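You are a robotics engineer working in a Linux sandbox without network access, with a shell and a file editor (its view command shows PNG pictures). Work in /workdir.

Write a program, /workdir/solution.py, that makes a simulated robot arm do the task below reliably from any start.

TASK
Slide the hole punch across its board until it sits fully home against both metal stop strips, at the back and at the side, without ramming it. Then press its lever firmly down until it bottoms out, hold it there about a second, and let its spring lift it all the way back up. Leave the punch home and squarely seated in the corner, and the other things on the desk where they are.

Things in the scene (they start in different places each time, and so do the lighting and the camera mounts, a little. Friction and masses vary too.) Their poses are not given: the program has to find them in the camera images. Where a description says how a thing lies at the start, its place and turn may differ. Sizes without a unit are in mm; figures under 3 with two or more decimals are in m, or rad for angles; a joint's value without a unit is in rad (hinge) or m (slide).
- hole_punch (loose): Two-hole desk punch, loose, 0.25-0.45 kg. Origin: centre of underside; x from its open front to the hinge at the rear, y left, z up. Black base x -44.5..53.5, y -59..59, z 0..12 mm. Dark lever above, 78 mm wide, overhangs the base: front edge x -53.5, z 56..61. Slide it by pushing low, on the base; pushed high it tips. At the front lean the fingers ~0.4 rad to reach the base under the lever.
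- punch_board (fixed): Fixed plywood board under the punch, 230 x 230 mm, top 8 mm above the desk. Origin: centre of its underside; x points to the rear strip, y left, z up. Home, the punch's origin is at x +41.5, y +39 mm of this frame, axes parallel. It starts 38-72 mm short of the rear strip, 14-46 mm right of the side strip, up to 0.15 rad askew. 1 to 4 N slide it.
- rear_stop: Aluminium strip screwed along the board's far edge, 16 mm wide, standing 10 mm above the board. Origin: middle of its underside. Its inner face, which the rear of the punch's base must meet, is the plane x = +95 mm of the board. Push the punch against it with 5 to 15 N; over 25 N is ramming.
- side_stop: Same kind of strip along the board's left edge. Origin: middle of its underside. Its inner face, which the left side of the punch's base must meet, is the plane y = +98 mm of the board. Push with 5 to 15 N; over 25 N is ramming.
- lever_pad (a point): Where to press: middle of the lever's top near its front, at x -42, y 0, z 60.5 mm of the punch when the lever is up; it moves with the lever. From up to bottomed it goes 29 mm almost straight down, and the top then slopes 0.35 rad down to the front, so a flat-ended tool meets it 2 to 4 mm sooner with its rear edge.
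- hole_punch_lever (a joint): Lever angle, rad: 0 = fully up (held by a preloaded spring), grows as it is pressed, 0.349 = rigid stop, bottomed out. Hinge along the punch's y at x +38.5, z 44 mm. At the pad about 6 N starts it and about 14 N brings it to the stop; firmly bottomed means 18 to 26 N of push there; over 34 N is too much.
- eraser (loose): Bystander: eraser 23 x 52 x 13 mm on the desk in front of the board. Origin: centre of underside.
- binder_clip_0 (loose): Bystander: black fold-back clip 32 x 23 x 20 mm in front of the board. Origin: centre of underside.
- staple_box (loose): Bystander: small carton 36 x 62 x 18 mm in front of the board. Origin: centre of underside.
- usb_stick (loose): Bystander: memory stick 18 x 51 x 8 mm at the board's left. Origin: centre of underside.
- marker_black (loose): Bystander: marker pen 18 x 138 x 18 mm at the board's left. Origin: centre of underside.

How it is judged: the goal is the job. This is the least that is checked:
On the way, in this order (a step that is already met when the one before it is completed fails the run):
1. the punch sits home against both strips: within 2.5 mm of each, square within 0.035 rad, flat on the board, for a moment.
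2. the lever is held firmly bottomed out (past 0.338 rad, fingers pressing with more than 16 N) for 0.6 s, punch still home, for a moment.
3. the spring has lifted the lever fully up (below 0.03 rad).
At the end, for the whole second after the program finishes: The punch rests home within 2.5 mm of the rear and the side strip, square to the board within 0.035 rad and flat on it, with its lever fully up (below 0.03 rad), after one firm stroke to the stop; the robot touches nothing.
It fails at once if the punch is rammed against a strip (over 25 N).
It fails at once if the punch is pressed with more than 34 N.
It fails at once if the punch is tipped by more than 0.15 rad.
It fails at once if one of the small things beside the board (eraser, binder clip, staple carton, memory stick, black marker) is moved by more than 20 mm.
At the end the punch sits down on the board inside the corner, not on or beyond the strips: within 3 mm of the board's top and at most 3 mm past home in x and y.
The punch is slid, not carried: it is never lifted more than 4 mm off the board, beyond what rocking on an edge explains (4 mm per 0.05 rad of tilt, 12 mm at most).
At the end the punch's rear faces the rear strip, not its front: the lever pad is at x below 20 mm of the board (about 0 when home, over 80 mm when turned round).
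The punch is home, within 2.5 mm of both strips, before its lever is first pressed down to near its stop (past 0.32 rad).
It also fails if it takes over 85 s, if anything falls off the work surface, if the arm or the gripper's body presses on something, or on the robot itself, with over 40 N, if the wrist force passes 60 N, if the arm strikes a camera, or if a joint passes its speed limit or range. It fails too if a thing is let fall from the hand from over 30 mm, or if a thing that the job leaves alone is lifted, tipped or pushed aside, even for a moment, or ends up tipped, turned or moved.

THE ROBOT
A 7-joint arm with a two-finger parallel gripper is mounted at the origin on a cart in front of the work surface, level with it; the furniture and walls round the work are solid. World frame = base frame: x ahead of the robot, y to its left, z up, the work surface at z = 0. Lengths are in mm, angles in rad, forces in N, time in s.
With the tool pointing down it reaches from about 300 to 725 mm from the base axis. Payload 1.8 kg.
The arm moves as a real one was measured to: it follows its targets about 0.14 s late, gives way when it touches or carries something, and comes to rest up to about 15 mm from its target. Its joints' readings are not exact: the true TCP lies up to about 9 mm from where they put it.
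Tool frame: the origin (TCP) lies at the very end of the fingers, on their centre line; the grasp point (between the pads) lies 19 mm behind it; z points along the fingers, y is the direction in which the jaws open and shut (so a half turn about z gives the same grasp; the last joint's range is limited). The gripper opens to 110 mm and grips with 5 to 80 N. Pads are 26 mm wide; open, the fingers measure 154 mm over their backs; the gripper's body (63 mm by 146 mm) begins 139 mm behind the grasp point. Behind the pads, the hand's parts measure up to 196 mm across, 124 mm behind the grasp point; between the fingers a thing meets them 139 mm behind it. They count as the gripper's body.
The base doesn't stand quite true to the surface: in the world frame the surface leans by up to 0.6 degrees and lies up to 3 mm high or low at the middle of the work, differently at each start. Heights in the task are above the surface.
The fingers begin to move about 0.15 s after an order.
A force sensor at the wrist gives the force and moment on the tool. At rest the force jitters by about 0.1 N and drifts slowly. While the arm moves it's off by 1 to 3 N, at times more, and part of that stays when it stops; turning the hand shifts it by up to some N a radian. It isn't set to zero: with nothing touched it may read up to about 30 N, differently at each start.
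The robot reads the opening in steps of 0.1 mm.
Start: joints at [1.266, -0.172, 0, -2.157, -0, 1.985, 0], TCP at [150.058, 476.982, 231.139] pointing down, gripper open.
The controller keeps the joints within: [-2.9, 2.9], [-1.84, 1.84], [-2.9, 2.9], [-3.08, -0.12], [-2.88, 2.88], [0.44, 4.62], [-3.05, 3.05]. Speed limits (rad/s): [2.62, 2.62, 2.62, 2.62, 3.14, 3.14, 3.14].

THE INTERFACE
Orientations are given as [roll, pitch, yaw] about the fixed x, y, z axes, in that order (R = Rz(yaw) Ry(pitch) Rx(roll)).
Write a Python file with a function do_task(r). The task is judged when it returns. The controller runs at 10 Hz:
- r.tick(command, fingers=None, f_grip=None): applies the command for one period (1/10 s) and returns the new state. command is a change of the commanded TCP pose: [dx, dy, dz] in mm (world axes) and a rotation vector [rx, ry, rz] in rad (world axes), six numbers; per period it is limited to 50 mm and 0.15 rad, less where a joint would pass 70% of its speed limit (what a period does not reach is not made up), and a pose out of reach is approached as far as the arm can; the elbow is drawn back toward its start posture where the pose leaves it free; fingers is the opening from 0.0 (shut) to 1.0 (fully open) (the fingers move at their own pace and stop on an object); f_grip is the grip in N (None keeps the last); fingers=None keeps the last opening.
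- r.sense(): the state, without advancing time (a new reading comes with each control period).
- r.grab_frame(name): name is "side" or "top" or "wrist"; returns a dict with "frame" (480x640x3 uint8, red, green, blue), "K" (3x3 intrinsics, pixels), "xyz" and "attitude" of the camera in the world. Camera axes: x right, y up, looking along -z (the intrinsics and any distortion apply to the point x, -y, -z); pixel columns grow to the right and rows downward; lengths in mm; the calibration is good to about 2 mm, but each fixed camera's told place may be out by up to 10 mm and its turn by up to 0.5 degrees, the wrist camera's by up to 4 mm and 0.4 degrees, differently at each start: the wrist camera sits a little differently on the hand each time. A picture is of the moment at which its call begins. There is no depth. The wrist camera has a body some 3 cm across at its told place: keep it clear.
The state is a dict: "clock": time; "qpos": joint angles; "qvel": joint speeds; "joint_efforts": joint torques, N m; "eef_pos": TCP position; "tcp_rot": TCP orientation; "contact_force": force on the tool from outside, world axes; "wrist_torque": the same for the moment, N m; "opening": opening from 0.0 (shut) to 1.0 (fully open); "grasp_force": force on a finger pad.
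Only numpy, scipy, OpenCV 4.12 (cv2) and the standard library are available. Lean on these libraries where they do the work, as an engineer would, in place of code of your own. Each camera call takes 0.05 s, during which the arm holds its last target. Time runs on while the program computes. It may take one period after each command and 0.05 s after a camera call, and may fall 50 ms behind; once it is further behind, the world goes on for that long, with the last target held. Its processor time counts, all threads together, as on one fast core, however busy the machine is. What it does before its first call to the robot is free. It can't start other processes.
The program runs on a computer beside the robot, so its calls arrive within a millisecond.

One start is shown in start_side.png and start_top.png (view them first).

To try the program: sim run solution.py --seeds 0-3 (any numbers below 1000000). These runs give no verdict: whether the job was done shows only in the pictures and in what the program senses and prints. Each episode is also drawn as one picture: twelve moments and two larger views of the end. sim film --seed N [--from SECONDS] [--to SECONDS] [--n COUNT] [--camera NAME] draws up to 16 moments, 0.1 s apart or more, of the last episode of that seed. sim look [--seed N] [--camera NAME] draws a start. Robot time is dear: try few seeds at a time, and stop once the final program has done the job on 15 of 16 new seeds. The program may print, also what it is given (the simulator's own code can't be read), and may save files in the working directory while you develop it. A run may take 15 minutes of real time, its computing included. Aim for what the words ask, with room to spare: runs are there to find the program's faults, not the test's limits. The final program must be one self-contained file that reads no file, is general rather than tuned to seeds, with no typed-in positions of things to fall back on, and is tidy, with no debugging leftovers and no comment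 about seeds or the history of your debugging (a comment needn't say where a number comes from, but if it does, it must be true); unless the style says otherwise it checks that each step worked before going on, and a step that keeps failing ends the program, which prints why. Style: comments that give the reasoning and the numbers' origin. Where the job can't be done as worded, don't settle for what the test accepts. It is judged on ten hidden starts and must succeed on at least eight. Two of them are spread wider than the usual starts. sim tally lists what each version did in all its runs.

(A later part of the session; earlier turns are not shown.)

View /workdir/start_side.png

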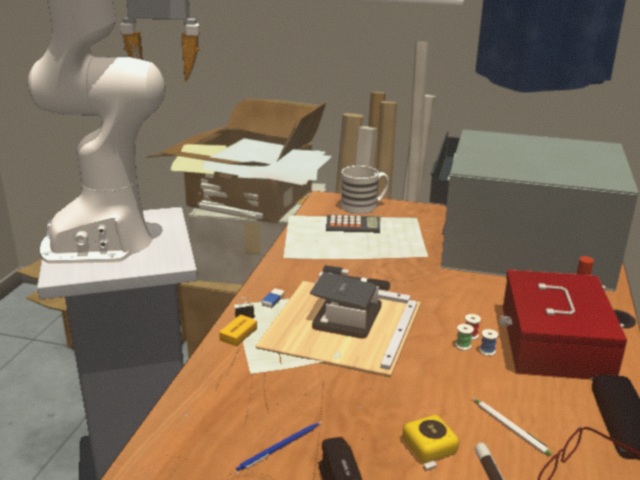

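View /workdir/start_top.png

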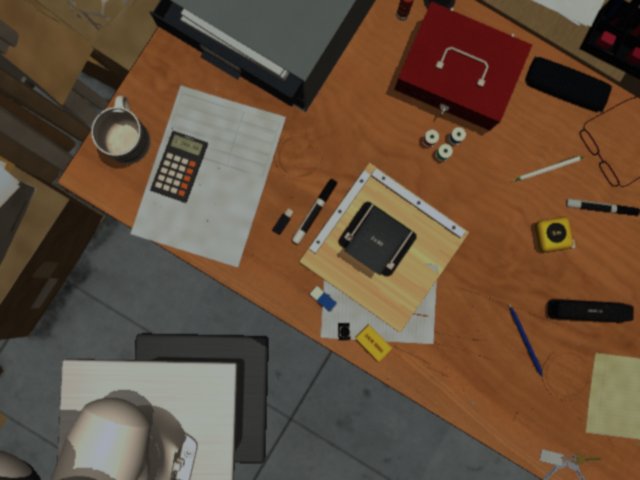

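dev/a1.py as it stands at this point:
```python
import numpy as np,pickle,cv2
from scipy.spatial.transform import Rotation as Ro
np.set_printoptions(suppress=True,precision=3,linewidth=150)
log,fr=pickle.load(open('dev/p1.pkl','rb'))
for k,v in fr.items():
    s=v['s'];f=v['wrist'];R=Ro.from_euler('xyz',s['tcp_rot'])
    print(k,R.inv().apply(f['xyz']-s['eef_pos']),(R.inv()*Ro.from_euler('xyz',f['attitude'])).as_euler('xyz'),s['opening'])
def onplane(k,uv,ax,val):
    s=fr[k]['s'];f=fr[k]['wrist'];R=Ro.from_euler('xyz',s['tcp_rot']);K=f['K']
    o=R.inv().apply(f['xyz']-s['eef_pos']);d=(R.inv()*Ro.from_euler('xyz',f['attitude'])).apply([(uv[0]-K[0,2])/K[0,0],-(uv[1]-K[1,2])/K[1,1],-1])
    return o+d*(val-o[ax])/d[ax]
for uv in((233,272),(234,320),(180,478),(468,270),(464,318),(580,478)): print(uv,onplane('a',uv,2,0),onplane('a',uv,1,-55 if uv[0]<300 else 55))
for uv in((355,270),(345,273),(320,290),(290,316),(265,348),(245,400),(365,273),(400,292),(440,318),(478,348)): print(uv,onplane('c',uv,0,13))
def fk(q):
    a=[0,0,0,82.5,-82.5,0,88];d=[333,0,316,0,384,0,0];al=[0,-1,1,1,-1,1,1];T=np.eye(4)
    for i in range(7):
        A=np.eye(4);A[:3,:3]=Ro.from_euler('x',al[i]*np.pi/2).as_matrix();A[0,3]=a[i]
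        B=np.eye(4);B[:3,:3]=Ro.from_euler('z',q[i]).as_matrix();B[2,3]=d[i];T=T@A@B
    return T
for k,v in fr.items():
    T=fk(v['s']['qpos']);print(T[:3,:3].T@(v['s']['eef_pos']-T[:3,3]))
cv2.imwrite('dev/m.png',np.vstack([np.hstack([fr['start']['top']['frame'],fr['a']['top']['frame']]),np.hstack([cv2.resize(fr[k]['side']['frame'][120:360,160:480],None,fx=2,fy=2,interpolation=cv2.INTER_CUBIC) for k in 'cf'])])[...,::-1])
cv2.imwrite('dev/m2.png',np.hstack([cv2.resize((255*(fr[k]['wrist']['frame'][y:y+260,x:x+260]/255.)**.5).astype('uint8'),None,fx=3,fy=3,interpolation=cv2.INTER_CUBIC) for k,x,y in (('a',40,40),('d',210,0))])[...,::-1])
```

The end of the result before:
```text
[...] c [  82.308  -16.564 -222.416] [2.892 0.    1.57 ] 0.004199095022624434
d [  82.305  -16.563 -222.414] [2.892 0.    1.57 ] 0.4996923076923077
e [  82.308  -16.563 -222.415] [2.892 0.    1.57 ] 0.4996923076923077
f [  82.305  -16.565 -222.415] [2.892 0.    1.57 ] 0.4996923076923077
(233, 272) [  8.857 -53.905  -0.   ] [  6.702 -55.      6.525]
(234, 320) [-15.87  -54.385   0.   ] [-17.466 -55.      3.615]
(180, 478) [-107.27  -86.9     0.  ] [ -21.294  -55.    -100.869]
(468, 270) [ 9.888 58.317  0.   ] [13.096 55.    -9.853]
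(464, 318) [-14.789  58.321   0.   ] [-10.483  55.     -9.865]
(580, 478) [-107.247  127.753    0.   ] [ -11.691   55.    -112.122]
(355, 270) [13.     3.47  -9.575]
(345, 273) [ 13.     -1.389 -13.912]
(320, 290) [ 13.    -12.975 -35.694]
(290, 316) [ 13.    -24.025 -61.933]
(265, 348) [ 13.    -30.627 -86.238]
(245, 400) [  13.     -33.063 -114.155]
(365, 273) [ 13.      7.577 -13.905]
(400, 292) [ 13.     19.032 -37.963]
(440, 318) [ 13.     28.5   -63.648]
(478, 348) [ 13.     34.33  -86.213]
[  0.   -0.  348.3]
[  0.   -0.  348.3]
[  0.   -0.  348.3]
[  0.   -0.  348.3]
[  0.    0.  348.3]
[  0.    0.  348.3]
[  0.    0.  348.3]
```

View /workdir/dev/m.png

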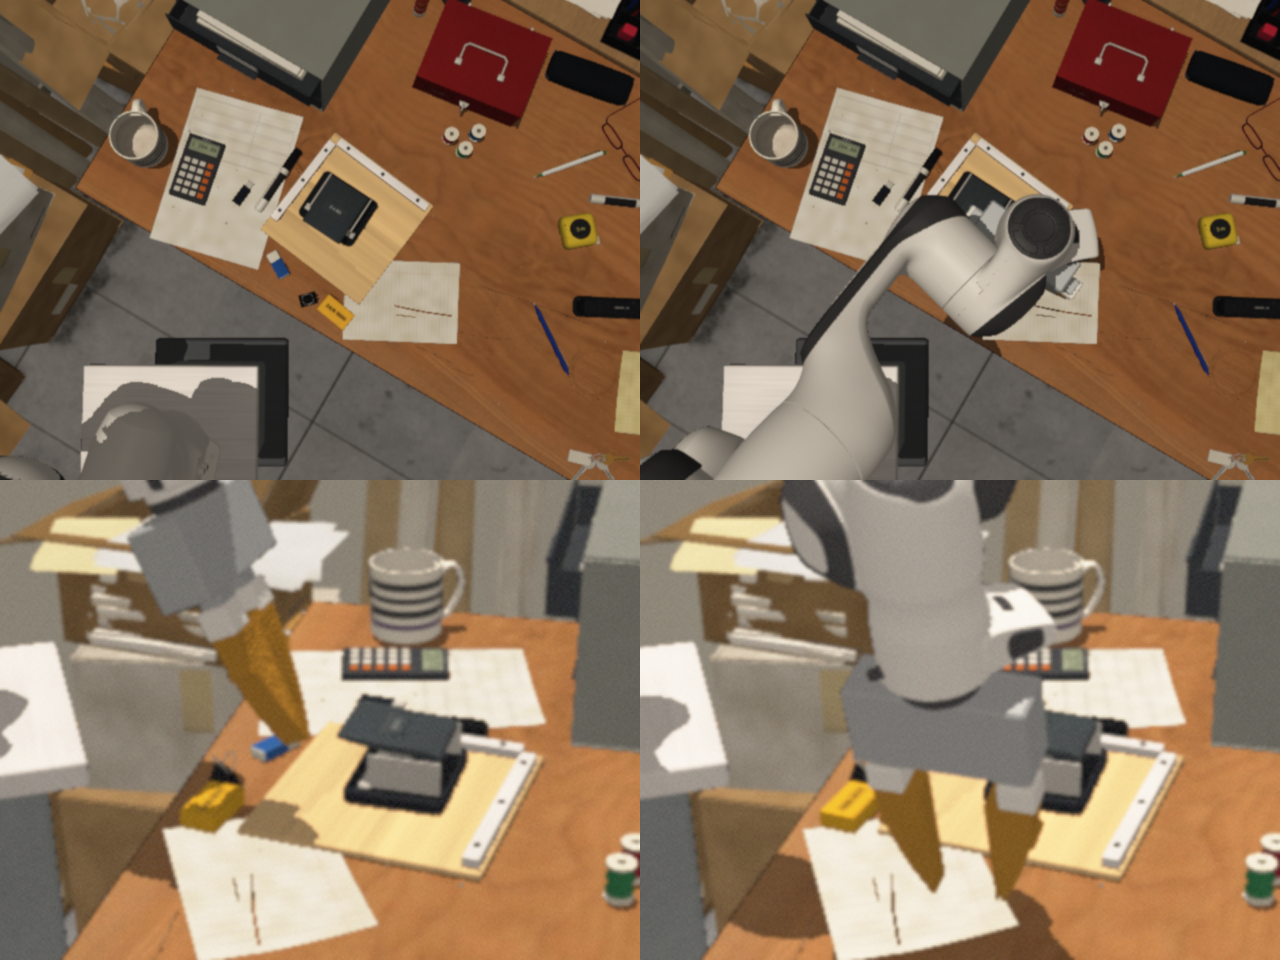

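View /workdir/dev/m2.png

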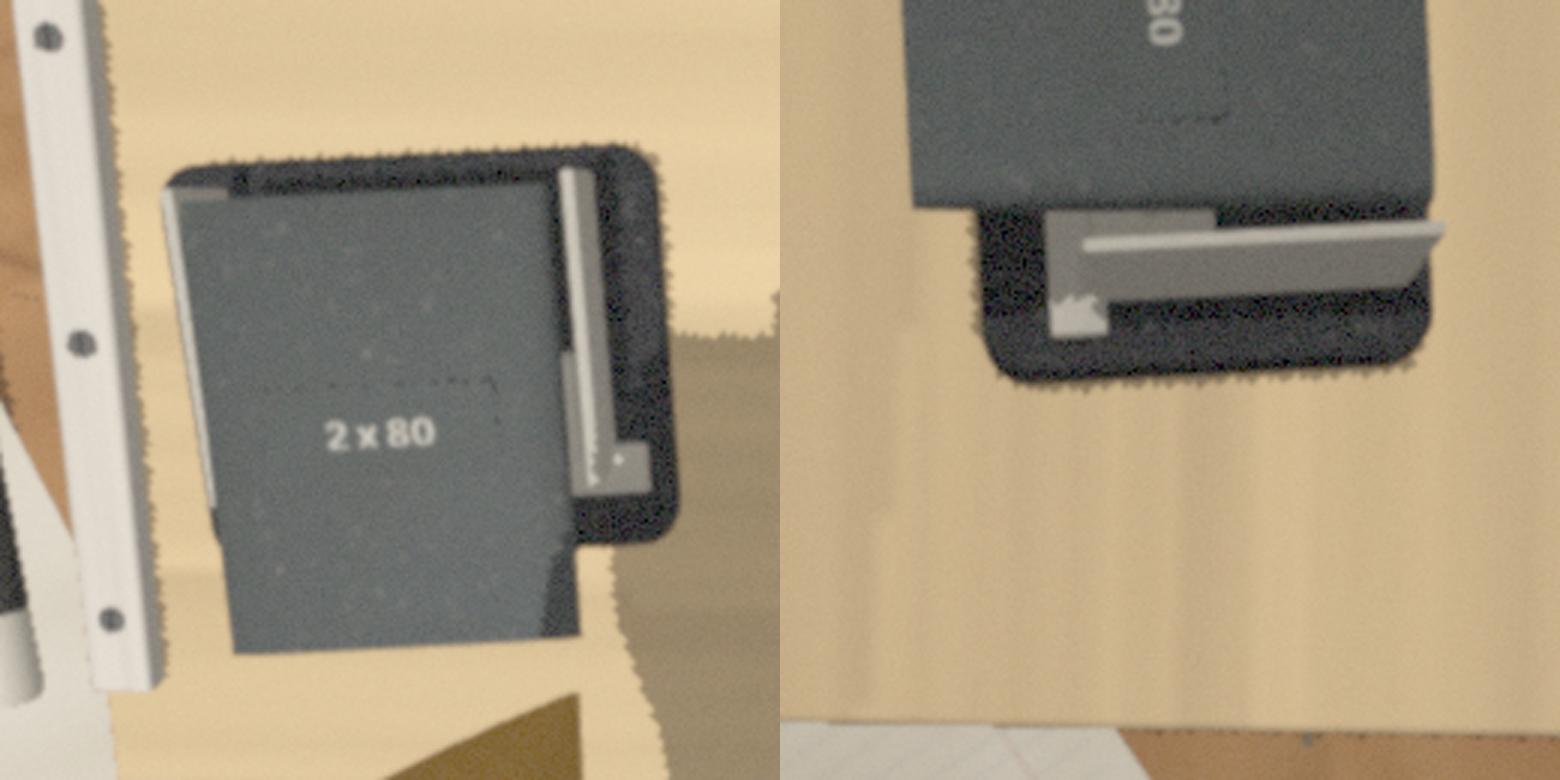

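```bash
cd /workdir; cat > solution.py <<'E'
"""Slide a hole punch home against two stop strips, then give its lever one firm stroke.

The overhead camera finds the board roughly; the wrist camera then measures board and punch.
Two open fingers push the base to the rear strip and then to the side strip, each time after
feeling for the board's height, and each time ending on force. Once a picture confirms that
the punch is home, the shut fingers press the lever under force control and let it up again.
Units are mm, rad, N and s.
"""
from collections import deque, namedtuple

import cv2
import numpy as np
from scipy.optimize import least_squares
from scipy.spatial.transform import Rotation

# ---- Geometry, from the task's description. Board heights count from the board's top. ----
BOARD_TOP = 8.0                           # above the desk
HOME = np.array([41.5, 39.0])             # punch origin in the board's frame, when home
START = HOME - [55.0, 30.0]               # middle of the stated range of starts
BASE_FRONT, BASE_REAR, BASE_SIDE = -44.5, 53.5, 59.0
PAD_X, PAD_Z, STROKE = -42.0, 60.5, 29.0
JAW_SPAN, PAD_HALF_WIDTH = 110.0, 13.0

# ---- Forces and limits ----
TOUCH_FORCE = 4.0     # clear of the 1 to 3 N by which the sensor errs in motion
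SEAT_FORCE = 12.0     # less 1 to 4 N of sliding friction, the strip gets 8 to 11 N (5 to 15 asked)
PRESS_FORCE = 22.0    # middle of the 18 to 26 N asked
BUMP_FORCE = 15.0     # a change this large in a free move means a collision
HOME_GAP, HOME_SKEW = 1.5, 0.02           # 2.5 mm and 0.035 rad allowed; the rest is for camera error
TIME_LIMIT, PUSH_TIME, PRESS_TIME = 85.0, 17.0, 20.0   # the limit, and what to allow for each step
DT = 0.1
UP = np.array([0.0, 0.0, 1.0])


class StepFailed(Exception):
    """A step did not work and trying again would not help or not be safe."""


def turn(yaw):
    return Rotation.from_euler("z", yaw)


def hand_down(yaw, lean=0.0):
    """Tool pointing down, its x (the camera's side) along yaw, the tips leading by lean."""
    return Rotation.from_euler("xyz", [np.pi, -lean, yaw])


class Pose(namedtuple("Pose", "pos rot")):
    def point(self, local):
        return self.pos + self.rot.apply(local)

    def local(self, point):
        return self.rot.inv().apply(point - self.pos)

    @property
    def yaw(self):
        return self.rot.as_euler("xyz")[2]

    def level(self):
        return Pose(self.pos, turn(self.yaw))


# ======================================= Vision =======================================

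# A straight edge at coordinate `at` on `axis`, running lo..hi along the other axis at height z.
# cue: "hue" is any change of colour, which shadows hardly cause; "blue" and "red" are a step in
# that channel, getting brighter along the axis if sign is +1 and darker if it is -1.
Edge = namedtuple("Edge", "axis at lo hi z cue sign")

BOARD_EDGES = [
    Edge(0, 95.0, -100.0, 85.0, 10.0, "blue", +1),     # top inner edges of the strips: metal is
    Edge(1, 98.0, -85.0, 85.0, 10.0, "blue", +1),      # much bluer than wood or punch
    Edge(0, -115.0, -108.0, 108.0, 0.0, "hue", 0),     # the board's two bare edges
    Edge(1, -115.0, -108.0, 90.0, 0.0, "hue", 0),
]
# The base's top edges, short of its rounded corners. From above the lever hides the front one.
PUNCH_EDGES = [
    Edge(0, BASE_REAR, -46.0, 46.0, 12.0, "red", +1),
    Edge(1, BASE_SIDE, -32.0, 41.0, 12.0, "red", +1),
    Edge(1, -BASE_SIDE, -32.0, 41.0, 12.0, "red", -1),
]


class Picture:
    """A camera frame in log brightness, so that contrasts don't depend on the lighting."""

    def __init__(self, shot):
        self.K = shot["K"]
        self.camera = Pose(shot["xyz"], Rotation.from_euler("xyz", shot["attitude"]))
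        # The offset keeps pixel noise in the blacks from looking like contrast.
        self.log = np.log(cv2.GaussianBlur(shot["frame"].astype(np.float32), (0, 0), 0.7) + 15.0)
        self.clear = np.ones(self.log.shape[:2], np.uint8)

    def project(self, points):
        p = self.camera.local(np.reshape(points, (-1, 3))) * [1, -1, -1] @ self.K.T
        return (p[:, :2] / p[:, 2:]).reshape(np.shape(points)[:-1] + (2,))

    def hide_fingers(self, tcp):
        """Mask the wide-open fingers: wedges measured in wrist pictures, with some margin."""
        for side in (-1, 1):
            wedge = [(x, side * y, z) for x in (-24, 20)
                     for y, z in ((49, 6), (65, 6), (49, -130), (105, -130))]
            hull = cv2.convexHull(self.project(tcp.point(wedge)).astype(np.int32))
            cv2.fillConvexPoly(self.clear, hull, 0)

    def plan_view(self, pose, half, step):
        """The square of +-half mm in pose's xy plane, columns along x and rows along y."""
        n = 2 * round(half / step)
        corners = np.array([[0, 0], [n, 0], [n, n], [0, n]], np.float32)
        seen = self.project(pose.point(np.c_[(corners - n / 2) * step, np.zeros(4)]))
        warp = cv2.getPerspectiveTransform(seen.astype(np.float32), corners)
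        return cv2.warpPerspective(self.log, warp, (n + 1, n + 1), borderMode=cv2.BORDER_REPLICATE)

    def sample(self, points):
        """Log colour at world points, and whether each is in the picture and not hidden."""
        uv = self.project(points).astype(np.float32)
        return (cv2.remap(self.log, uv, None, cv2.INTER_LINEAR),
                cv2.remap(self.clear, uv, None, cv2.INTER_NEAREST) > 0)


def edge_strength(change, edge):
    """How much a change of log colour across an edge looks like that edge."""
    red, green, blue = change[..., 0], change[..., 1], change[..., 2]
    if edge.cue == "hue":
        return np.hypot(red - green, blue - green)
    return np.maximum(edge.sign * (blue if edge.cue == "blue" else red), 0)


def search(picture, edges, guesses, span):
    """Try every shift within +-span mm of each guessed pose; return (score, pose) of the best."""
    step = 2.0
    n = round(span / step)
    half = span + max(abs(e.at) for e in edges) + 2 * step
    height = np.mean([e.z for e in edges])
    cap = {"hue": 0.25, "blue": 0.4, "red": 1.2}    # so one harsh edge can't outvote the others
    best = (-1.0, None)
    for guess in guesses:
        view = picture.plan_view(Pose(guess.point(UP * height), guess.rot), half, step)
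        mid = len(view) // 2
        score = 0
        for e in edges:
            across = view.transpose(1, 0, 2) if e.axis == 0 else view
            row, lo, hi = (mid + round(v / step) for v in (e.at, e.lo, e.hi))
            band = across[row - n - 1:row + n + 2, lo - n:hi + n]
            strength = np.minimum(edge_strength(band[2:] - band[:-2], e) / cap[e.cue], 1)
            mean = cv2.matchTemplate(strength, np.full((1, hi - lo), 1 / (hi - lo), np.float32), cv2.TM_CCORR)
            score = score + (mean.T if e.axis == 0 else mean) / len(edges)
        _, top, _, (col, row) = cv2.minMaxLoc(score)
        if top > best[0]:
            best = (top, Pose(guess.point([(col - n) * step, (row - n) * step, 0]), guess.rot))
    return best


def find_edge_points(picture, edge, pose, reach):
    """World points of the strongest step within +-reach mm of an edge, about every 3 mm along it."""
    offsets = np.arange(-reach - 0.75, reach + 0.76, 0.25)
    along = np.arange(edge.lo, edge.hi, 3.0)
    grid = np.full((len(along), len(offsets), 3), edge.z)
    grid[..., edge.axis] = edge.at + offsets
    grid[..., 1 - edge.axis] = along[:, None]
    points = pose.point(grid.reshape(-1, 3)).reshape(grid.shape)
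    colour, clear = picture.sample(points)
    if edge.cue == "hue":
        strength = edge_strength(colour[:, 6:] - colour[:, :-6], edge)
    else:   # in log brightness a blurred step's steepest point lies off to its dark side
        strength = edge_strength(np.exp(colour[:, 6:]) - np.exp(colour[:, :-6]), edge)
    found = points[np.arange(len(along)), strength.argmax(1) + 3]
    return found[clear.all(1)]


def refine(picture, edges, pose, on_plane):
    """Fit a pose to the edges in a picture; None unless every edge is well supported.

    With on_plane only x, y and yaw are free. Otherwise height and tilt are too, held loosely
    to the guess, since the arm's readings misplace the camera.
    """
    eye = picture.camera.pos
    sigma = np.array([100, 100, 1, 10, 0.01, 0.01])[:3 if on_plane else 6]
    guess = pose

    def moved(v):
        x, y, yaw, z, roll, pitch = np.r_[v, np.zeros(6 - len(v))]
        return Pose(guess.point([x, y, z]), guess.rot * Rotation.from_rotvec([roll, pitch, yaw]))

    def misses(v, points):
        """Per edge: by how many mm the ray through each point misses it, at the edge's height."""
        trial = moved(v)
        origin = trial.local(eye)
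        rays = [trial.local(p) - origin for p in points]
        return [origin[e.axis] + d[:, e.axis] * (e.z - origin[2]) / d[:, 2] - e.at
                for e, d in zip(edges, rays)]

    v = np.zeros(len(sigma))
    for reach in (5.0, 2.5):
        points = [find_edge_points(picture, e, moved(v), reach) for e in edges]
        if min(len(p) for p in points) < 10:
            return None
        v = least_squares(lambda u: np.concatenate(misses(u, points) + [u / sigma]), v,
                          x_scale=sigma, loss="soft_l1", f_scale=0.3, max_nfev=25).x
    # Points picked from mere noise would land within 0.75 mm only 30% of the time.
    supported = all(np.mean(np.abs(m) < 0.75) > 0.5 for m in misses(v, points))
    return moved(v) if supported else None


def board_from_overhead(picture):
    """Rough board pose: try a board, at every turn, around each punch-sized dark spot in reach."""
    step, half = 5.0, 800.0
    grey = picture.plan_view(Pose(UP * 30.0, turn(0)), half, step).mean(2)
    y, x = np.mgrid[-half:half + 1:step, -half:half + 1:step]
    darkness = cv2.blur(grey, (37, 37)) - cv2.blur(grey, (17, 17))    # 85 mm spot, 185 mm surround
    darkness[(np.hypot(x, y) < 300) | (np.hypot(x, y) > half)] = 0
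    best = (0.0, None)
    for _ in range(3):
        i = np.unravel_index(darkness.argmax(), darkness.shape)
        spot = np.array([x[i], y[i], BOARD_TOP])
        darkness[np.hypot(x - x[i], y - y[i]) < 100] = 0
        guesses = [Pose(spot - turn(a).apply([*START, 0]), turn(a)) for a in np.arange(-np.pi, np.pi, 0.05)]
        best = max(best, search(picture, BOARD_EDGES, guesses, 50), key=lambda b: b[0])
    return best[1] if best[0] > 0.5 else None


def measure(picture, board, punch_xy):
    """From a wrist picture and rough guesses: (board pose, punch's [x, y, yaw] on it), or None."""
    def turned(pose, most):
        return [Pose(pose.pos, pose.rot * turn(a)) for a in np.arange(-most, most + 0.01, 0.02)]

    # The overhead camera may be 22 mm out (10 mm, and 0.5 degrees over 1.4 m), the arm 9 more.
    board = search(picture, BOARD_EDGES, turned(board, 0.08), 40)[1]
    board = refine(picture, BOARD_EDGES, board, on_plane=False)
    if board is None:
        return None
    punch = Pose(board.point([*punch_xy, 0]), board.rot)
    punch = search(picture, PUNCH_EDGES, turned(punch, 0.3), 36)[1]
    punch = refine(picture, PUNCH_EDGES, punch, on_plane=True)
    if punch is None:
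        return None
    return board.level(), np.r_[board.local(punch.pos)[:2], (board.rot.inv() * punch.rot).as_rotvec()[2]]


# ======================================= Motion =======================================

class Arm:
    """Follows goal poses, with an integral trim against the arm's sag and joint friction."""

    def __init__(self, robot):
        self.robot = robot
        self.state = robot.sense()
        self.sent = self.goal = self.tcp
        self.recent = deque([self.goal] * 3, maxlen=3)
        self.trim = np.zeros(6)
        self.forces = deque([self.state["contact_force"]], maxlen=4)
        self.zero = self.state["contact_force"]
        self.opening = JAW_SPAN

    @property
    def tcp(self):
        return Pose(self.state["eef_pos"], Rotation.from_euler("xyz", self.state["tcp_rot"]))

    @property
    def force(self):
        return self.state["contact_force"] - self.zero

    @property
    def time_left(self):
        return TIME_LIMIT - self.state["clock"]

    def tare(self):
        self.zero = np.mean(self.forces, axis=0)

    def step(self, goal, loose=None):
        """One period. Along `loose`, a unit vector, the arm is left to give way like a spring."""
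        # The arm runs 0.14 s late, so it is compared with the goal of one to two periods ago.
        old, new = self.recent[0], self.recent[1]
        spin = (new.rot * old.rot.inv()).as_rotvec()
        error = np.r_[0.6 * new.pos + 0.4 * old.pos - self.tcp.pos,
                      (new.rot * self.tcp.rot.inv()).as_rotvec() - 0.4 * spin]
        if loose is not None:
            error[:3] -= loose * (error[:3] @ loose)
        # In fast moves the error is mostly lag, which the trim should not learn.
        if np.linalg.norm(new.pos - old.pos) < 6 and np.linalg.norm(spin) < 0.02:
            most = np.repeat([25.0, 0.08], 3)
            self.trim = np.clip(self.trim + 0.3 * error, -most, most)
        target = Pose(goal.pos + self.trim[:3], Rotation.from_rotvec(self.trim[3:]) * goal.rot)
        command = np.r_[target.pos - self.sent.pos, (target.rot * self.sent.rot.inv()).as_rotvec()]
        self.state = self.robot.tick(command, self.opening / JAW_SPAN, 30.0)
        self.sent, self.goal = target, goal
        self.recent.append(goal)
        self.forces.append(self.state["contact_force"])

    def glide(self, pos, rot=None, speed=200.0, loose=None, path=None):
        """Ease to a pose at a mean speed, along a line or else along path(0..1)."""
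        start = self.goal
        spin = np.zeros(3) if rot is None else (rot * start.rot.inv()).as_rotvec()
        # 0.8 rad/s peaks at 0.126 rad a period, inside the controller's 0.15.
        n = int(max(np.linalg.norm(pos - start.pos) / speed, np.linalg.norm(spin) / 0.8, 0.4) / DT) + 1
        before = self.force
        for u in (1 - np.cos(np.pi * np.arange(1, n + 1) / n)) / 2:
            point = path(u) if path else start.pos + u * (pos - start.pos)
            self.step(Pose(point, Rotation.from_rotvec(u * spin) * start.rot), loose)
            if loose is None and np.linalg.norm(self.force - before) > BUMP_FORCE:
                self.step(self.tcp)
                raise StepFailed("the hand ran into something")

    def swing(self, pos, rot):
        """Travel round the base, bowed 50 mm up and in to keep clear of the desk's clutter."""
        start = self.goal.pos
        a, b = (np.array([np.hypot(p[0], p[1]), np.arctan2(p[1], p[0]), p[2]]) for p in (start, pos))

        def arc(u):
            radius, bearing, z = a + u * (b - a) + np.sin(np.pi * u) * np.array([-50, 0, 50])
            return np.array([radius * np.cos(bearing), radius * np.sin(bearing), z])

        self.glide(pos, rot, speed=230.0, path=arc)

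    def settle(self, within, least=3, most=20):
        """Hold the goal until the TCP is within so many mm of it and nearly still."""
        for i in range(1, most + 1):
            last = self.tcp.pos
            self.step(self.goal)
            off = np.linalg.norm(self.tcp.pos - self.goal.pos)
            if i >= least and off < within and np.linalg.norm(self.tcp.pos - last) < within / 3:
                return
        if off > within + 4:
            raise StepFailed(f"the arm stays {off:.0f} mm from where it was sent")

    def advance(self, shift, loose):
        self.step(Pose(self.goal.pos + shift, self.goal.rot), loose)

    def feel_down(self, floor):
        """Lower at 15 mm/s until something stops the fingers; return the TCP's height there."""
        self.tare()
        while self.tcp.pos[2] > floor:
            last = self.tcp.pos[2]
            self.advance(-1.5 * UP, UP)
            # A real touch also stalls the arm, which an error of the sensor doesn't.
            if self.force[2] > TOUCH_FORCE and (last - self.tcp.pos[2] < 0.7 or self.force[2] > 2 * TOUCH_FORCE):
                return self.tcp.pos[2]
            if self.goal.pos[2] < floor - 25:
                break
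        raise StepFailed("felt nothing where the board should be")


# ======================================= The job =======================================

# How to push along each axis of the board: the base's face and its middle, the jaw opening, the
# lean and the hand's turn on the board. Two fingers apart keep the punch square as it slides.
# Front: the jaws straddle the 78 mm lever. Should they be off centre, a lean of 0.25 still clears
# its 9 mm overhang; much more would raise the pads' leading corners above the 12 mm base.
Push = namedtuple("Push", "name face middle opening lean heading")
PUSHES = (Push("rear", BASE_FRONT, 0.0, 84.0, 0.25, 0.0),
          Push("side", -BASE_SIDE, (BASE_FRONT + BASE_REAR) / 2, 50.0, 0.06, np.pi / 2))


class Job:
    def __init__(self, robot):
        self.robot = robot
        self.arm = Arm(robot)
        self.board = None                   # world pose of the middle of the board's top
        self.punch = np.r_[START, 0.0]      # x, y, yaw on the board
        self.felt_front = None              # world point of the base's front face, seated
        shot = robot.grab_frame("wrist")
        self.camera_on_hand = self.arm.tcp.local(shot["xyz"])

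    def run(self):
        self.find_board()
        self.arm.swing(*self.viewpoint(0.0))
        self.look(0.0)
        self.push(0)
        self.look(np.pi / 2)
        self.push(1)
        self.look(np.pi / 2)
        while not self.is_home():
            if self.arm.time_left < PUSH_TIME + PRESS_TIME:
                raise StepFailed("the punch won't sit home: " + self.describe())
            self.push(int(np.argmax(self.gaps())))
            self.look(np.pi / 2)
        self.press()
        self.look(np.pi / 2)
        while not self.is_home():
            if self.arm.time_left < PUSH_TIME:
                raise StepFailed("the punch moved under the stroke: " + self.describe())
            self.push(int(np.argmax(self.gaps())))
            self.look(np.pi / 2)

    def gaps(self):
        return HOME - self.punch[:2]

    def is_home(self):
        return np.abs(self.gaps()).max() < HOME_GAP and abs(self.punch[2]) < HOME_SKEW

    def describe(self):
        return "gap {:.1f} mm at the rear, {:.1f} mm at the side, {:.3f} rad askew".format(*self.gaps(), self.punch[2])

    def find_board(self):
        for _ in range(3):
            self.board = board_from_overhead(Picture(self.robot.grab_frame("top")))
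            if self.board is not None:
                return
        raise StepFailed("the overhead camera can't find the board")

    def viewpoint(self, heading, shift=(0, 0, 0)):
        """Hand pose with the camera just behind the punch's middle, where the lever hides neither
        the base's rear edge nor its sides, and high enough to take in the whole board."""
        rot = hand_down(self.board.yaw + heading, 0.12)
        eye = self.board.point(np.r_[self.punch[:2] + [30, 0], 370] + shift)
        return Pose(eye - rot.apply(self.camera_on_hand), rot)

    def look(self, heading):
        """Measure board and punch; if that fails, try from elsewhere, with other shadows."""
        arm = self.arm
        arm.opening = JAW_SPAN
        for shift in ((0, 0, 0), (15, -20, 40), (0, 20, 20)):
            arm.glide(*self.viewpoint(heading, shift))
            arm.settle(within=4.0, least=4)
            picture = Picture(self.robot.grab_frame("wrist"))
            picture.hide_fingers(arm.tcp)
            seen = measure(picture, self.board, self.punch[:2])
            if seen is not None:
                self.board, self.punch = seen
                print(f"{arm.state['clock']:.1f} s: {self.describe()}")
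                return
        raise StepFailed("the wrist camera can't make out the board and the punch")

    def push(self, axis):
        """Slide the punch along one axis of the board until it is pressed against that strip."""
        arm, board, how = self.arm, self.board, PUSHES[axis]
        ahead, aside = board.rot.apply(np.eye(3)[[axis, 1 - axis]])
        lead = PAD_HALF_WIDTH * np.cos(how.lean)      # pads' leading corners, ahead of the TCP
        heel = PAD_HALF_WIDTH * np.sin(how.lean)      # their trailing corners, below it

        # Come down clear of the punch: camera error, its skew, and the lever's overhang.
        face = np.zeros(3)
        face[[axis, 1 - axis]] = how.face, how.middle
        face = board.point(np.r_[self.punch[:2], 0] + turn(self.punch[2]).apply(face))
        start = face - ahead * (lead + 16 + how.opening / 2 * abs(self.punch[2]))
        arm.opening = how.opening
        arm.glide(start + UP * 85, hand_down(board.yaw + how.heading, how.lean))
        arm.glide(start + UP * (heel + 16), speed=100.0)
        arm.settle(within=2.0)

        # The base is 12 mm high and the arm's readings up to 9 mm out, so feel for the board.
        ride = arm.feel_down(floor=start[2] + heel - 16) + (11 - 2 * heel) / 2
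        start[2] = ride
        arm.glide(start, loose=UP)
        arm.settle(within=0.8)
        arm.tare()

        # Position along the push at which the punch should be home.
        end = board.pos @ ahead + HOME[axis] + how.face - lead
        # If already at the other strip, edge toward it, so that friction keeps the punch there.
        drift = 0.05 if self.gaps()[1 - axis] < 5 else 0.0
        pushing = 0.0
        while pushing < SEAT_FORCE - 0.7:
            to_go = end - arm.tcp.pos @ ahead
            if to_go < -15 or arm.goal.pos @ ahead > end + 60:
                raise StepFailed(f"no resistance felt at the {how.name} strip")
            # 22 mm/s, 14 near the strip, easing off as the force builds: the arm gives way at
            # about 0.6 N/mm, so its lag adds no more than a newton or two.
            pace = min(2.2 if to_go > 10 else 1.4, 0.4 * (SEAT_FORCE - pushing) + 0.3)
            arm.advance(pace * (ahead + (drift if to_go > 0 else 0.0) * aside), ahead)
            pushing = arm.force @ ahead * -1
        for _ in range(3):
            arm.step(arm.goal, ahead)
        seated, pushing = arm.tcp.pos, -arm.force @ ahead
        short = end - seated @ ahead
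        print(f"{arm.state['clock']:.1f} s: pushed to the {how.name} strip with {pushing:.1f} N, "
              f"{short:.1f} mm short of the camera's estimate")
        if axis == 0:
            self.felt_front = seated + ahead * lead

        # Unload along the line of the push, and only rise once out from under the lever.
        back = arm.goal.pos + ahead * ((seated - arm.goal.pos) @ ahead - 24)
        arm.glide(back, speed=50.0, loose=ahead)
        arm.glide(back + UP * 85 - ahead * 5)
        self.punch[axis] = HOME[axis] - short

    def press(self):
        """One stroke: down to the stop, hold for a second, and ride up with the spring."""
        arm, board = self.arm, self.board
        # The shut fingertips form a thin edge. Laid parallel to the hinge it meets the sloping
        # lever along one line. Its distance from the hinge is what matters, so that is taken
        # from where the fingers felt the base, which is free of the camera's mounting error.
        x = board.local(self.felt_front)[0] + PAD_X - BASE_FRONT
        pad = board.point([x, self.punch[1], PAD_Z])
        arm.opening = 0.0
        arm.glide(pad + UP * 40, hand_down(board.yaw + np.pi / 2), speed=130.0)
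        arm.glide(pad + UP * 15, speed=60.0)
        arm.settle(within=1.5)
        if arm.state["opening"] > 0.03:
            raise StepFailed("the fingers did not shut")
        arm.tare()

        top, held = None, 0
        while held < 10 and arm.goal.pos[2] > pad[2] - STROKE - 80:
            pressing = arm.force[2]
            if top is None and pressing > TOUCH_FORCE:
                top = arm.tcp.pos[2]
            if top is None and arm.tcp.pos[2] < pad[2] - 20:
                break
            held = held + 1 if pressing > PRESS_FORCE - 3 else 0
            arm.advance(-UP * np.clip(0.4 * (PRESS_FORCE - pressing), -2.0, 2.5), UP)
        bottom, pressing = arm.tcp.pos[2], arm.force[2]

        # Take the load off briskly, then rise slowly enough for the lever to stay on the fingers.
        let_go = bottom
        while arm.tcp.pos[2] < pad[2] + 15 and arm.goal.pos[2] < pad[2] + 50:
            arm.advance(UP * (6.0 if arm.force[2] > 15 else 2.5), UP)
            if arm.force[2] > 2.5:
                let_go = arm.tcp.pos[2]
        arm.glide(arm.goal.pos + UP * 30)

        if held < 10:
            raise StepFailed("the lever gave no firm stop")
        print(f"{arm.state['clock']:.1f} s: held the lever {top - bottom:.1f} mm down with {pressing:.1f} N; "
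              f"it followed the fingers {let_go - bottom:.1f} mm back up")
        if top - bottom < STROKE - 5:
            raise StepFailed("the lever stopped short of its full stroke")
        if let_go < top - 5:
            raise StepFailed("the spring did not lift the lever all the way")


def do_task(r):
    try:
        Job(r).run()
    except StepFailed as why:
        print("Stopped:", why)
    else:
        print("Done: the punch is home, pressed once, and its lever is up.")
E
cat > dev/wrap.py <<'E'
import pickle, numpy as np, sys, time, traceback
ns={'__name__':'sol'}
exec(compile(open('/workdir/solution.py').read(),'solution.py','exec'),ns)
class W:
    def __init__(s,r): s.r=r;s.log=[];s.fr=[]
    def sense(s): return s.r.sense()
    def grab_frame(s,n):
        f=s.r.grab_frame(n); s.fr.append((n,f,s.r.sense())); return f
    def tick(s,c,f=None,g=None):
        st=s.r.tick(c,f,g); fr=sys._getframe(1); a=fr.f_locals['self']
        s.log.append(dict(st,goal=fr.f_locals['goal'].pos.copy(),grot=fr.f_locals['goal'].rot.as_quat(),trim=a.trim.copy(),zero=a.zero,tag=fr.f_back.f_back.f_code.co_name+'/'+fr.f_back.f_code.co_name)); return st
def do_task(r):
    w=W(r)
    try: ns['do_task'](w)
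    except Exception: print(traceback.format_exc())
    n='/workdir/dev/run_%d.pkl'%(time.time()*10%1e6); pickle.dump((w.log,w.fr),open(n,'wb')); print(n)
E
cat > dev/v.py <<'E'
import sys; sys.path.insert(0,'/workdir')
from solution import *
import pickle,time
np.set_printoptions(suppress=True,precision=3,linewidth=170)
def draw(im,p,edges,pose,col):
    for e in edges:
        a=np.full((2,3),e.z);a[:,e.axis]=e.at;a[:,1-e.axis]=e.lo,e.hi
        uv=(p.project(pose.point(a))*16).round().astype(int);cv2.line(im,tuple(map(int,uv[0])),tuple(map(int,uv[1])),col,1,cv2.LINE_AA,4)
if __name__=='__main__':
    log,fr=pickle.load(open('dev/p1.pkl','rb'))
    top=fr['start']['top']; out=[]
    for fn in [None,'start_top.png']+['pics/look_%d.png'%i for i in range(5,14)]:
        f=dict(top)
        if fn: f['frame']=cv2.imread(fn)[...,::-1].copy()
        t=time.time();p=Picture(f);b=board_from_overhead(p);t=time.time()-t
        if b is None: print(fn,'none');continue
        if fn is None:b0=b
        print(fn,b.pos,b.yaw,t,search(p,BOARD_EDGES,[b],10)[0],[round(search(p,BOARD_EDGES,[Pose(b.pos,b.rot*turn(k*np.pi/2))],40)[0],2) for k in(1,2,3)])
        im=f['frame'].copy();draw(im,p,BOARD_EDGES,b,(255,0,255));out.append(im[100:360,220:520])
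    for k in 'abc':
        p=Picture(fr[k]['wrist']);s=fr[k]['s'];p.hide_fingers(Pose(s['eef_pos'],Rotation.from_euler('xyz',s['tcp_rot'])))
        t=time.time();m=measure(p,b0,START);print(k,m and (m[0].pos,m[0].yaw,m[1]),time.time()-t)
        if k=='a':
            im=fr[k]['wrist']['frame'].copy();im[p.clear==0]//=2;out.append(cv2.resize(im,(300,260)))
    cv2.imwrite('dev/m.png',np.vstack([np.hstack(out[i:i+4]) for i in(0,4,8)])[...,::-1])
    P=np.array([l['P'] for l in log[:55]]);M=np.array([l['eef_pos'] for l in log[:55]]);V=np.gradient(P,axis=0)
    print('lag',((P-M)*V).sum(1)[8:40:4]/(V*V).sum(1)[8:40:4])
E
python3 dev/v.py
```

View /workdir/dev/m.png

```text
None [ 430.217 -318.919    8.   ] -0.641592653589802 0.6255044937133789 0.7223271727561951 [0.61, 0.52, 0.63]
start_top.png [ 376.028 -389.517    8.   ] -0.641592653589802 0.603705883026123 0.7222939729690552 [0.64, 0.53, 0.6]
pics/look_5.png [ 410.534 -358.823    8.   ] -0.29159265358980324 0.5906624794006348 0.739729642868042 [0.6, 0.58, 0.7]
pics/look_6.png [ 487.322 -369.993    8.   ] -0.5915926535898022 0.6092078685760498 0.7145279049873352 [0.67, 0.51, 0.5]
pics/look_7.png [ 419.109 -429.564    8.   ] -0.44159265358980276 0.6005527973175049 0.6984516382217407 [0.65, 0.55, 0.55]
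pics/look_8.png [ 392.892 -360.557    8.   ] -0.5915926535898022 0.5969536304473877 0.9533008337020874 [0.72, 0.61, 0.76]
pics/look_9.png [ 464.621 -347.971    8.   ] -0.5415926535898024 0.5991497039794922 0.7186343669891357 [0.69, 0.51, 0.52]
pics/look_10.png [ 442.187 -358.137    8.   ] -0.5415926535898024 0.61043381690979 0.7199336290359497 [0.68, 0.51, 0.57]
pics/look_11.png [ 488.153 -247.068    8.   ] -0.5415926535898024 0.5466406345367432 0.764255166053772 [0.55, 0.49, 0.64]
pics/look_12.png [ 408.96  -354.527    8.   ] -0.34159265358980306 0.3779716491699219 0.8613442182540894 [0.74, 0.56, 0.62]
pics/look_13.png [ 487.734 -338.03     8.   ] -0.39159265358980283 0.37113022804260254 0.81520676612854 [0.68, 0.53, 0.56]
a None 0.038465261459350586
b None 0.036969661712646484
c None 0.027143001556396484
lag [1.565 1.479 1.434 1.403 1.393 1.422 1.559 1.57 ]
```

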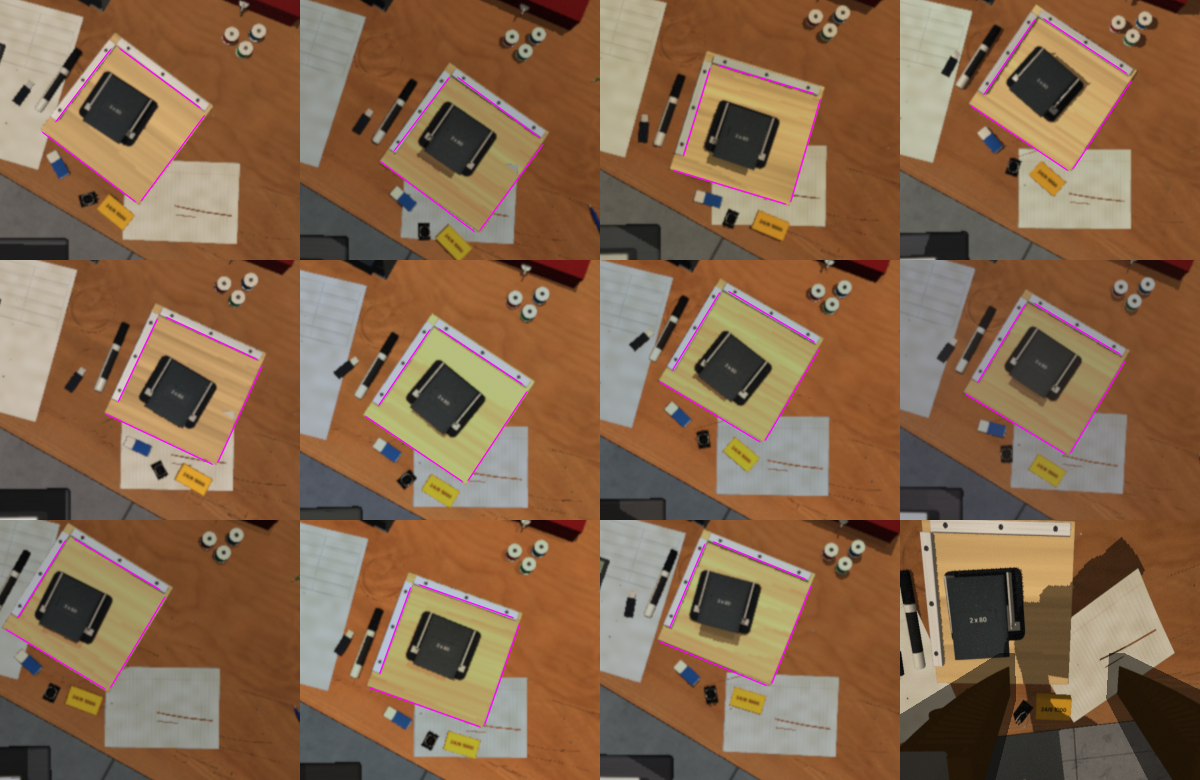

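```bash
cd /workdir; cat > dev/v2.py <<'E'
from v import *
log,fr=pickle.load(open('dev/p1.pkl','rb'))
p=Picture(fr['start']['top']);b0=board_from_overhead(p)
def prof(p,b,edges,rg):
  for e in edges:
    o=np.arange(-rg,rg+.1,rg/8);al=np.arange(e.lo,e.hi,3.);g=np.full((len(al),len(o),3),e.z);g[...,e.axis]=e.at+o;g[...,1-e.axis]=al[:,None]
    c,_=p.sample(b.point(g.reshape(-1,3)).reshape(g.shape));print(e);print((np.exp(np.median(c,0))-15).T.astype(int))
prof(p,b0,BOARD_EDGES,16)
out=[]
for k in 'abc':
    p=Picture(fr[k]['wrist']);s=fr[k]['s'];p.hide_fingers(Pose(s['eef_pos'],Rotation.from_euler('xyz',s['tcp_rot'])))
    sc,b=search(p,BOARD_EDGES,[Pose(b0.pos,b0.rot*turn(a)) for a in np.arange(-.08,.09,.02)],40);print(sc,b.pos,b.yaw)
    r=refine(p,BOARD_EDGES,b,False);print(r and (r.pos,r.rot.as_euler('xyz')))
    if k=='a':prof(p,r or b,BOARD_EDGES,8)
    im=fr[k]['wrist']['frame'].copy();draw(im,p,BOARD_EDGES,r or b,(255,0,255));out.append(im[:400,:420])
cv2.imwrite('dev/m.png',np.hstack(out)[...,::-1])
E
python3 dev/v2.py
```

View /workdir/dev/m.png

```text
Edge(axis=0, at=95.0, lo=-100.0, hi=85.0, z=10.0, cue='blue', sign=1)
[[192 194 196 197 198 199 196 185 175 186 204 208 208 208 206 201 185]
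 [154 156 157 159 160 160 158 151 152 171 192 197 198 197 194 188 169]
 [101 102 103 104 105 105 105 106 121 153 178 183 184 183 181 174 149]]
Edge(axis=1, at=98.0, lo=-85.0, hi=85.0, z=10.0, cue='blue', sign=1)
[[187 193 195 195 193 181 162 162 185 203 209 209 208 205 194 168 142]
 [150 155 157 157 155 146 134 146 173 192 198 198 197 194 179 144 104]
 [ 98 102 103 103 102  98  98 121 157 178 184 184 184 180 164 123  76]]
Edge(axis=0, at=-115.0, lo=-108.0, hi=108.0, z=0.0, cue='hue', sign=0)
[[129 129 129 129 129 130 131 134 149 173 188 194 194 192 191 191 193]
 [ 80  81  81  81  81  81  82  88 108 135 151 156 156 154 153 154 155]
 [ 45  45  45  45  45  45  46  50  66  86  98 102 102 101 100 101 101]]
Edge(axis=1, at=-115.0, lo=-108.0, hi=90.0, z=0.0, cue='hue', sign=0)
[[179 181 179 174 165 155 156 173 185 192 195 195 195 195 196 196 196]
 [166 168 165 158 143 126 120 137 152 155 157 157 157 157 158 158 158]
 [142 143 142 134 119 100  86  93 103 102 103 103 103 103 103 103 103]]
0.6415884494781494 [ 433.016 -318.513    8.   ] -0.641592653589802
None
Edge(axis=0, at=95.0, lo=-100.0, hi=85.0, z=10.0, cue='blue', sign=1)
[[199 199 200 200 199 197 187 151 138 177 204 209 208 206 205 204 204]
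 [158 159 159 159 158 157 149 125 124 165 192 197 195 194 192 192 192]
 [ 99 100 100 100  99  98  95  89 105 148 174 179 178 176 175 174 174]]
Edge(axis=1, at=98.0, lo=-85.0, hi=85.0, z=10.0, cue='blue', sign=1)
[[164 123  93  81  81  97 137 178 198 202 200 199 199 200 199 199 198]
 [129  97  78  73  75  90 128 166 186 189 188 187 187 187 187 186 186]
 [ 80  63  59  63  66  80 115 149 168 171 170 169 169 169 169 168 168]]
Edge(axis=0, at=-115.0, lo=-108.0, hi=108.0, z=0.0, cue='hue', sign=0)
[[ 84  91  91 111 136 154 177 186 189 190 190 191 191 191 189 188 184]
 [ 52  56  60  81 103 119 138 147 150 150 151 152 152 152 151 149 146]
 [ 25  28  32  46  63  71  85  91  93  94  94  95  95  95  93  92  91]]
Edge(axis=1, at=-115.0, lo=-108.0, hi=90.0, z=0.0, cue='hue', sign=0)
[[136 107  98  97  98  98  98  98  98  98  98  98  99  98  98  98  98]
 [109  86  77  75  76  75  75  75  76  77  76  76  76  76  76  77  76]
 [ 65  60  49  47  47  47  47  47  47  47  47  47  47  47  47  47  47]]
0.5660898089408875 [ 434.619 -319.71     8.   ] -0.641592653589802
None
0.5554862022399902 [ 435.024 -322.51     8.   ] -0.641592653589802
None
```

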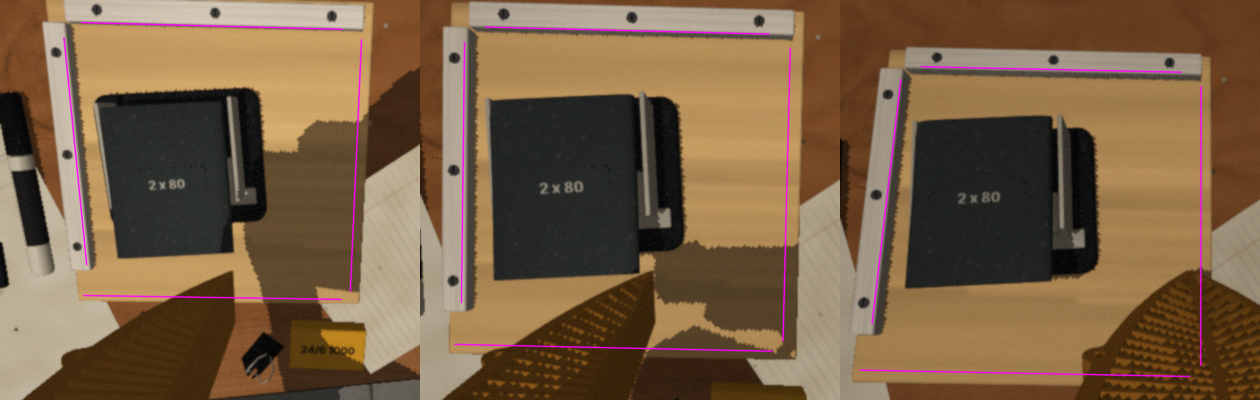

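```bash
cd /workdir; python3 - <<'E'
s=open('solution.py').read()
a=s.index('    def plan_view');b=s.index('    def sample')
s=s[:a]+'''    def rectify(self, origin, along, across, size):
        """Resample a plane: pixel (column, row) shows origin + column * along + row * across."""
        frame = np.array([along, across, origin - self.camera.pos])
        warp = self.K @ (self.camera.rot.inv().apply(frame) * [1, -1, -1]).T
        return cv2.warpPerspective(self.log, warp, size, flags=cv2.INTER_LINEAR | cv2.WARP_INVERSE_MAP,
                                   borderMode=cv2.BORDER_REPLICATE)

'''+s[b:]
a=s.index('def search(');b=s.index('def find_edge_points')
s=s[:a]+'''def search(picture, edges, guesses, span, step):
    """Try every shift within +-span mm of each guessed pose; return (score 0..1, pose) of the best."""
    n = round(span / step)
    cap = {"hue": 0.25, "blue": 0.4, "red": 1.2}    # so one harsh edge can't outvote the others
    best = (-1.0, None)
    for guess in guesses:
        axes = guess.rot.as_matrix().T
        score = 0
        for e in edges:
            across, along = axes[e.axis], axes[1 - e.axis]
            length = round((e.hi - e.lo) / step)
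            corner = guess.pos + across * (e.at - (n + 1) * step) + along * (e.lo - n * step) + axes[2] * e.z
            band = picture.rectify(corner, along * step, across * step, (length + 2 * n, 2 * n + 3))
            strength = np.minimum(edge_strength(band[2:] - band[:-2], e) / cap[e.cue], 1)
            mean = cv2.blur(strength, (length, 1), anchor=(0, 0))[:, :2 * n + 1]
            score = score + (mean.T if e.axis == 0 else mean) / len(edges)
        _, top, _, (col, row) = cv2.minMaxLoc(score)
        if top > best[0]:
            best = (top, Pose(guess.point([(col - n) * step, (row - n) * step, 0]), guess.rot))
    return best


'''+s[b:]
s=s.replace('''    grey = picture.plan_view(Pose(UP * 30.0, turn(0)), half, step).mean(2)
    y, x = np.mgrid[-half:half + 1:step, -half:half + 1:step]
''','''    y, x = np.mgrid[-half:half + 1:step, -half:half + 1:step]
    grey = picture.rectify(np.array([-half, -half, 30.0]), [step, 0, 0], [0, step, 0], x.shape).mean(2)
''')
s=s.replace("search(picture, BOARD_EDGES, guesses, 50)","search(picture, OVERHEAD_EDGES, guesses, 51, 3.0)")
s=s.replace('''# The base's top edges''','''# From afar the strips' outer edges help too. The inner ones count twice: they alone tell the
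# square board's four quarter turns apart.
OVERHEAD_EDGES = BOARD_EDGES + BOARD_EDGES[:2] + [
    Edge(0, 113.0, -100.0, 85.0, 10.0, "hue", 0),
    Edge(1, 114.0, -85.0, 85.0, 10.0, "hue", 0),
]
# The base's top edges''')
s=s.replace('''    def turned(pose, most):
        return [Pose(pose.pos, pose.rot * turn(a)) for a in np.arange(-most, most + 0.01, 0.02)]
''','''    def around(pose, most, heights=(0,)):
        return [Pose(pose.pos + UP * z, pose.rot * turn(a))
                for a in np.arange(-most, most + 0.01, 0.02) for z in heights]
''')
s=s.replace("turned(board, 0.08), 40)","around(board, 0.08, range(-15, 16, 5)), 40, 2.0)").replace("turned(punch, 0.3), 36)","around(punch, 0.3), 36, 1.5)")
open('solution.py','w').write(s)
E
sed -i 's/search(p,BOARD_EDGES,\[b\],10)/search(p,OVERHEAD_EDGES,[b],10,3.)/; s/search(p,BOARD_EDGES,\[Pose(b.pos,b.rot\*turn(k\*np.pi\/2))\],40)/search(p,OVERHEAD_EDGES,[Pose(b.pos,b.rot*turn(k*np.pi\/2))],40,3.)/' dev/v.py
sed -i 's/\[Pose(b0.pos,b0.rot\*turn(a)) for a in np.arange(-.08,.09,.02)\],40)/[Pose(b0.pos+UP*z,b0.rot*turn(a)) for a in np.arange(-.08,.09,.02) for z in range(-15,16,5)],40,2.)/; /^prof(p,b0/d; /if k==.a.:prof/d' dev/v2.py
python3 dev/v.py; python3 dev/v2.py
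```

```text
None [ 429.821 -321.119    8.   ] -0.641592653589802 0.5428240299224854 0.9210339784622192 [0.62, 0.42, 0.65]
start_top.png [ 375.429 -390.318    8.   ] -0.641592653589802 0.5344564914703369 0.9421324729919434 [0.71, 0.55, 0.68]
pics/look_5.png [ 411.491 -359.11     8.   ] -0.29159265358980324 0.5288863182067871 0.9136056900024414 [0.64, 0.47, 0.71]
pics/look_6.png [ 487.879 -369.163    8.   ] -0.5915926535898022 0.5430300235748291 0.9288473725318909 [0.72, 0.49, 0.63]
pics/look_7.png [ 420.49  -431.323    8.   ] -0.44159265358980276 0.5244550704956055 0.9196688532829285 [0.74, 0.55, 0.65]
pics/look_8.png [ 392.062 -360.       8.   ] -0.5915926535898022 0.5307216644287109 0.981226921081543 [0.73, 0.53, 0.73]
pics/look_9.png [ 462.733 -349.169    8.   ] -0.5415926535898024 0.532440185546875 0.9394951462745667 [0.74, 0.5, 0.66]
pics/look_10.png [ 439.958 -357.963    8.   ] -0.5415926535898024 0.5400686264038086 0.9198144674301147 [0.73, 0.48, 0.67]
pics/look_11.png [ 486.265 -248.266    8.   ] -0.5415926535898024 0.5237429141998291 0.8118106126785278 [0.54, 0.36, 0.63]
pics/look_12.png [ 406.74  -354.799    8.   ] -0.34159265358980306 0.5275318622589111 0.9892239570617676 [0.75, 0.53, 0.71]
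pics/look_13.png [ 487.352 -338.954    8.   ] -0.39159265358980283 0.5329046249389648 0.9839937090873718 [0.73, 0.51, 0.67]
a None 0.13266491889953613
b None 0.13698577880859375
c None 0.09708404541015625
lag [1.565 1.479 1.434 1.403 1.393 1.422 1.559 1.57 ]
0.8732336163520813 [ 428.624 -322.722   18.   ] -0.641592653589802
(array([ 428.273, -323.295,   18.103]), array([ 0.004, -0.015, -0.644]))
0.8682225346565247 [ 427.427 -324.324   18.   ] -0.641592653589802
(array([ 426.703, -323.601,   17.585]), array([ 0.006, -0.011, -0.643]))
0.8319470286369324 [ 425.825 -323.127   18.   ] -0.641592653589802
None
```

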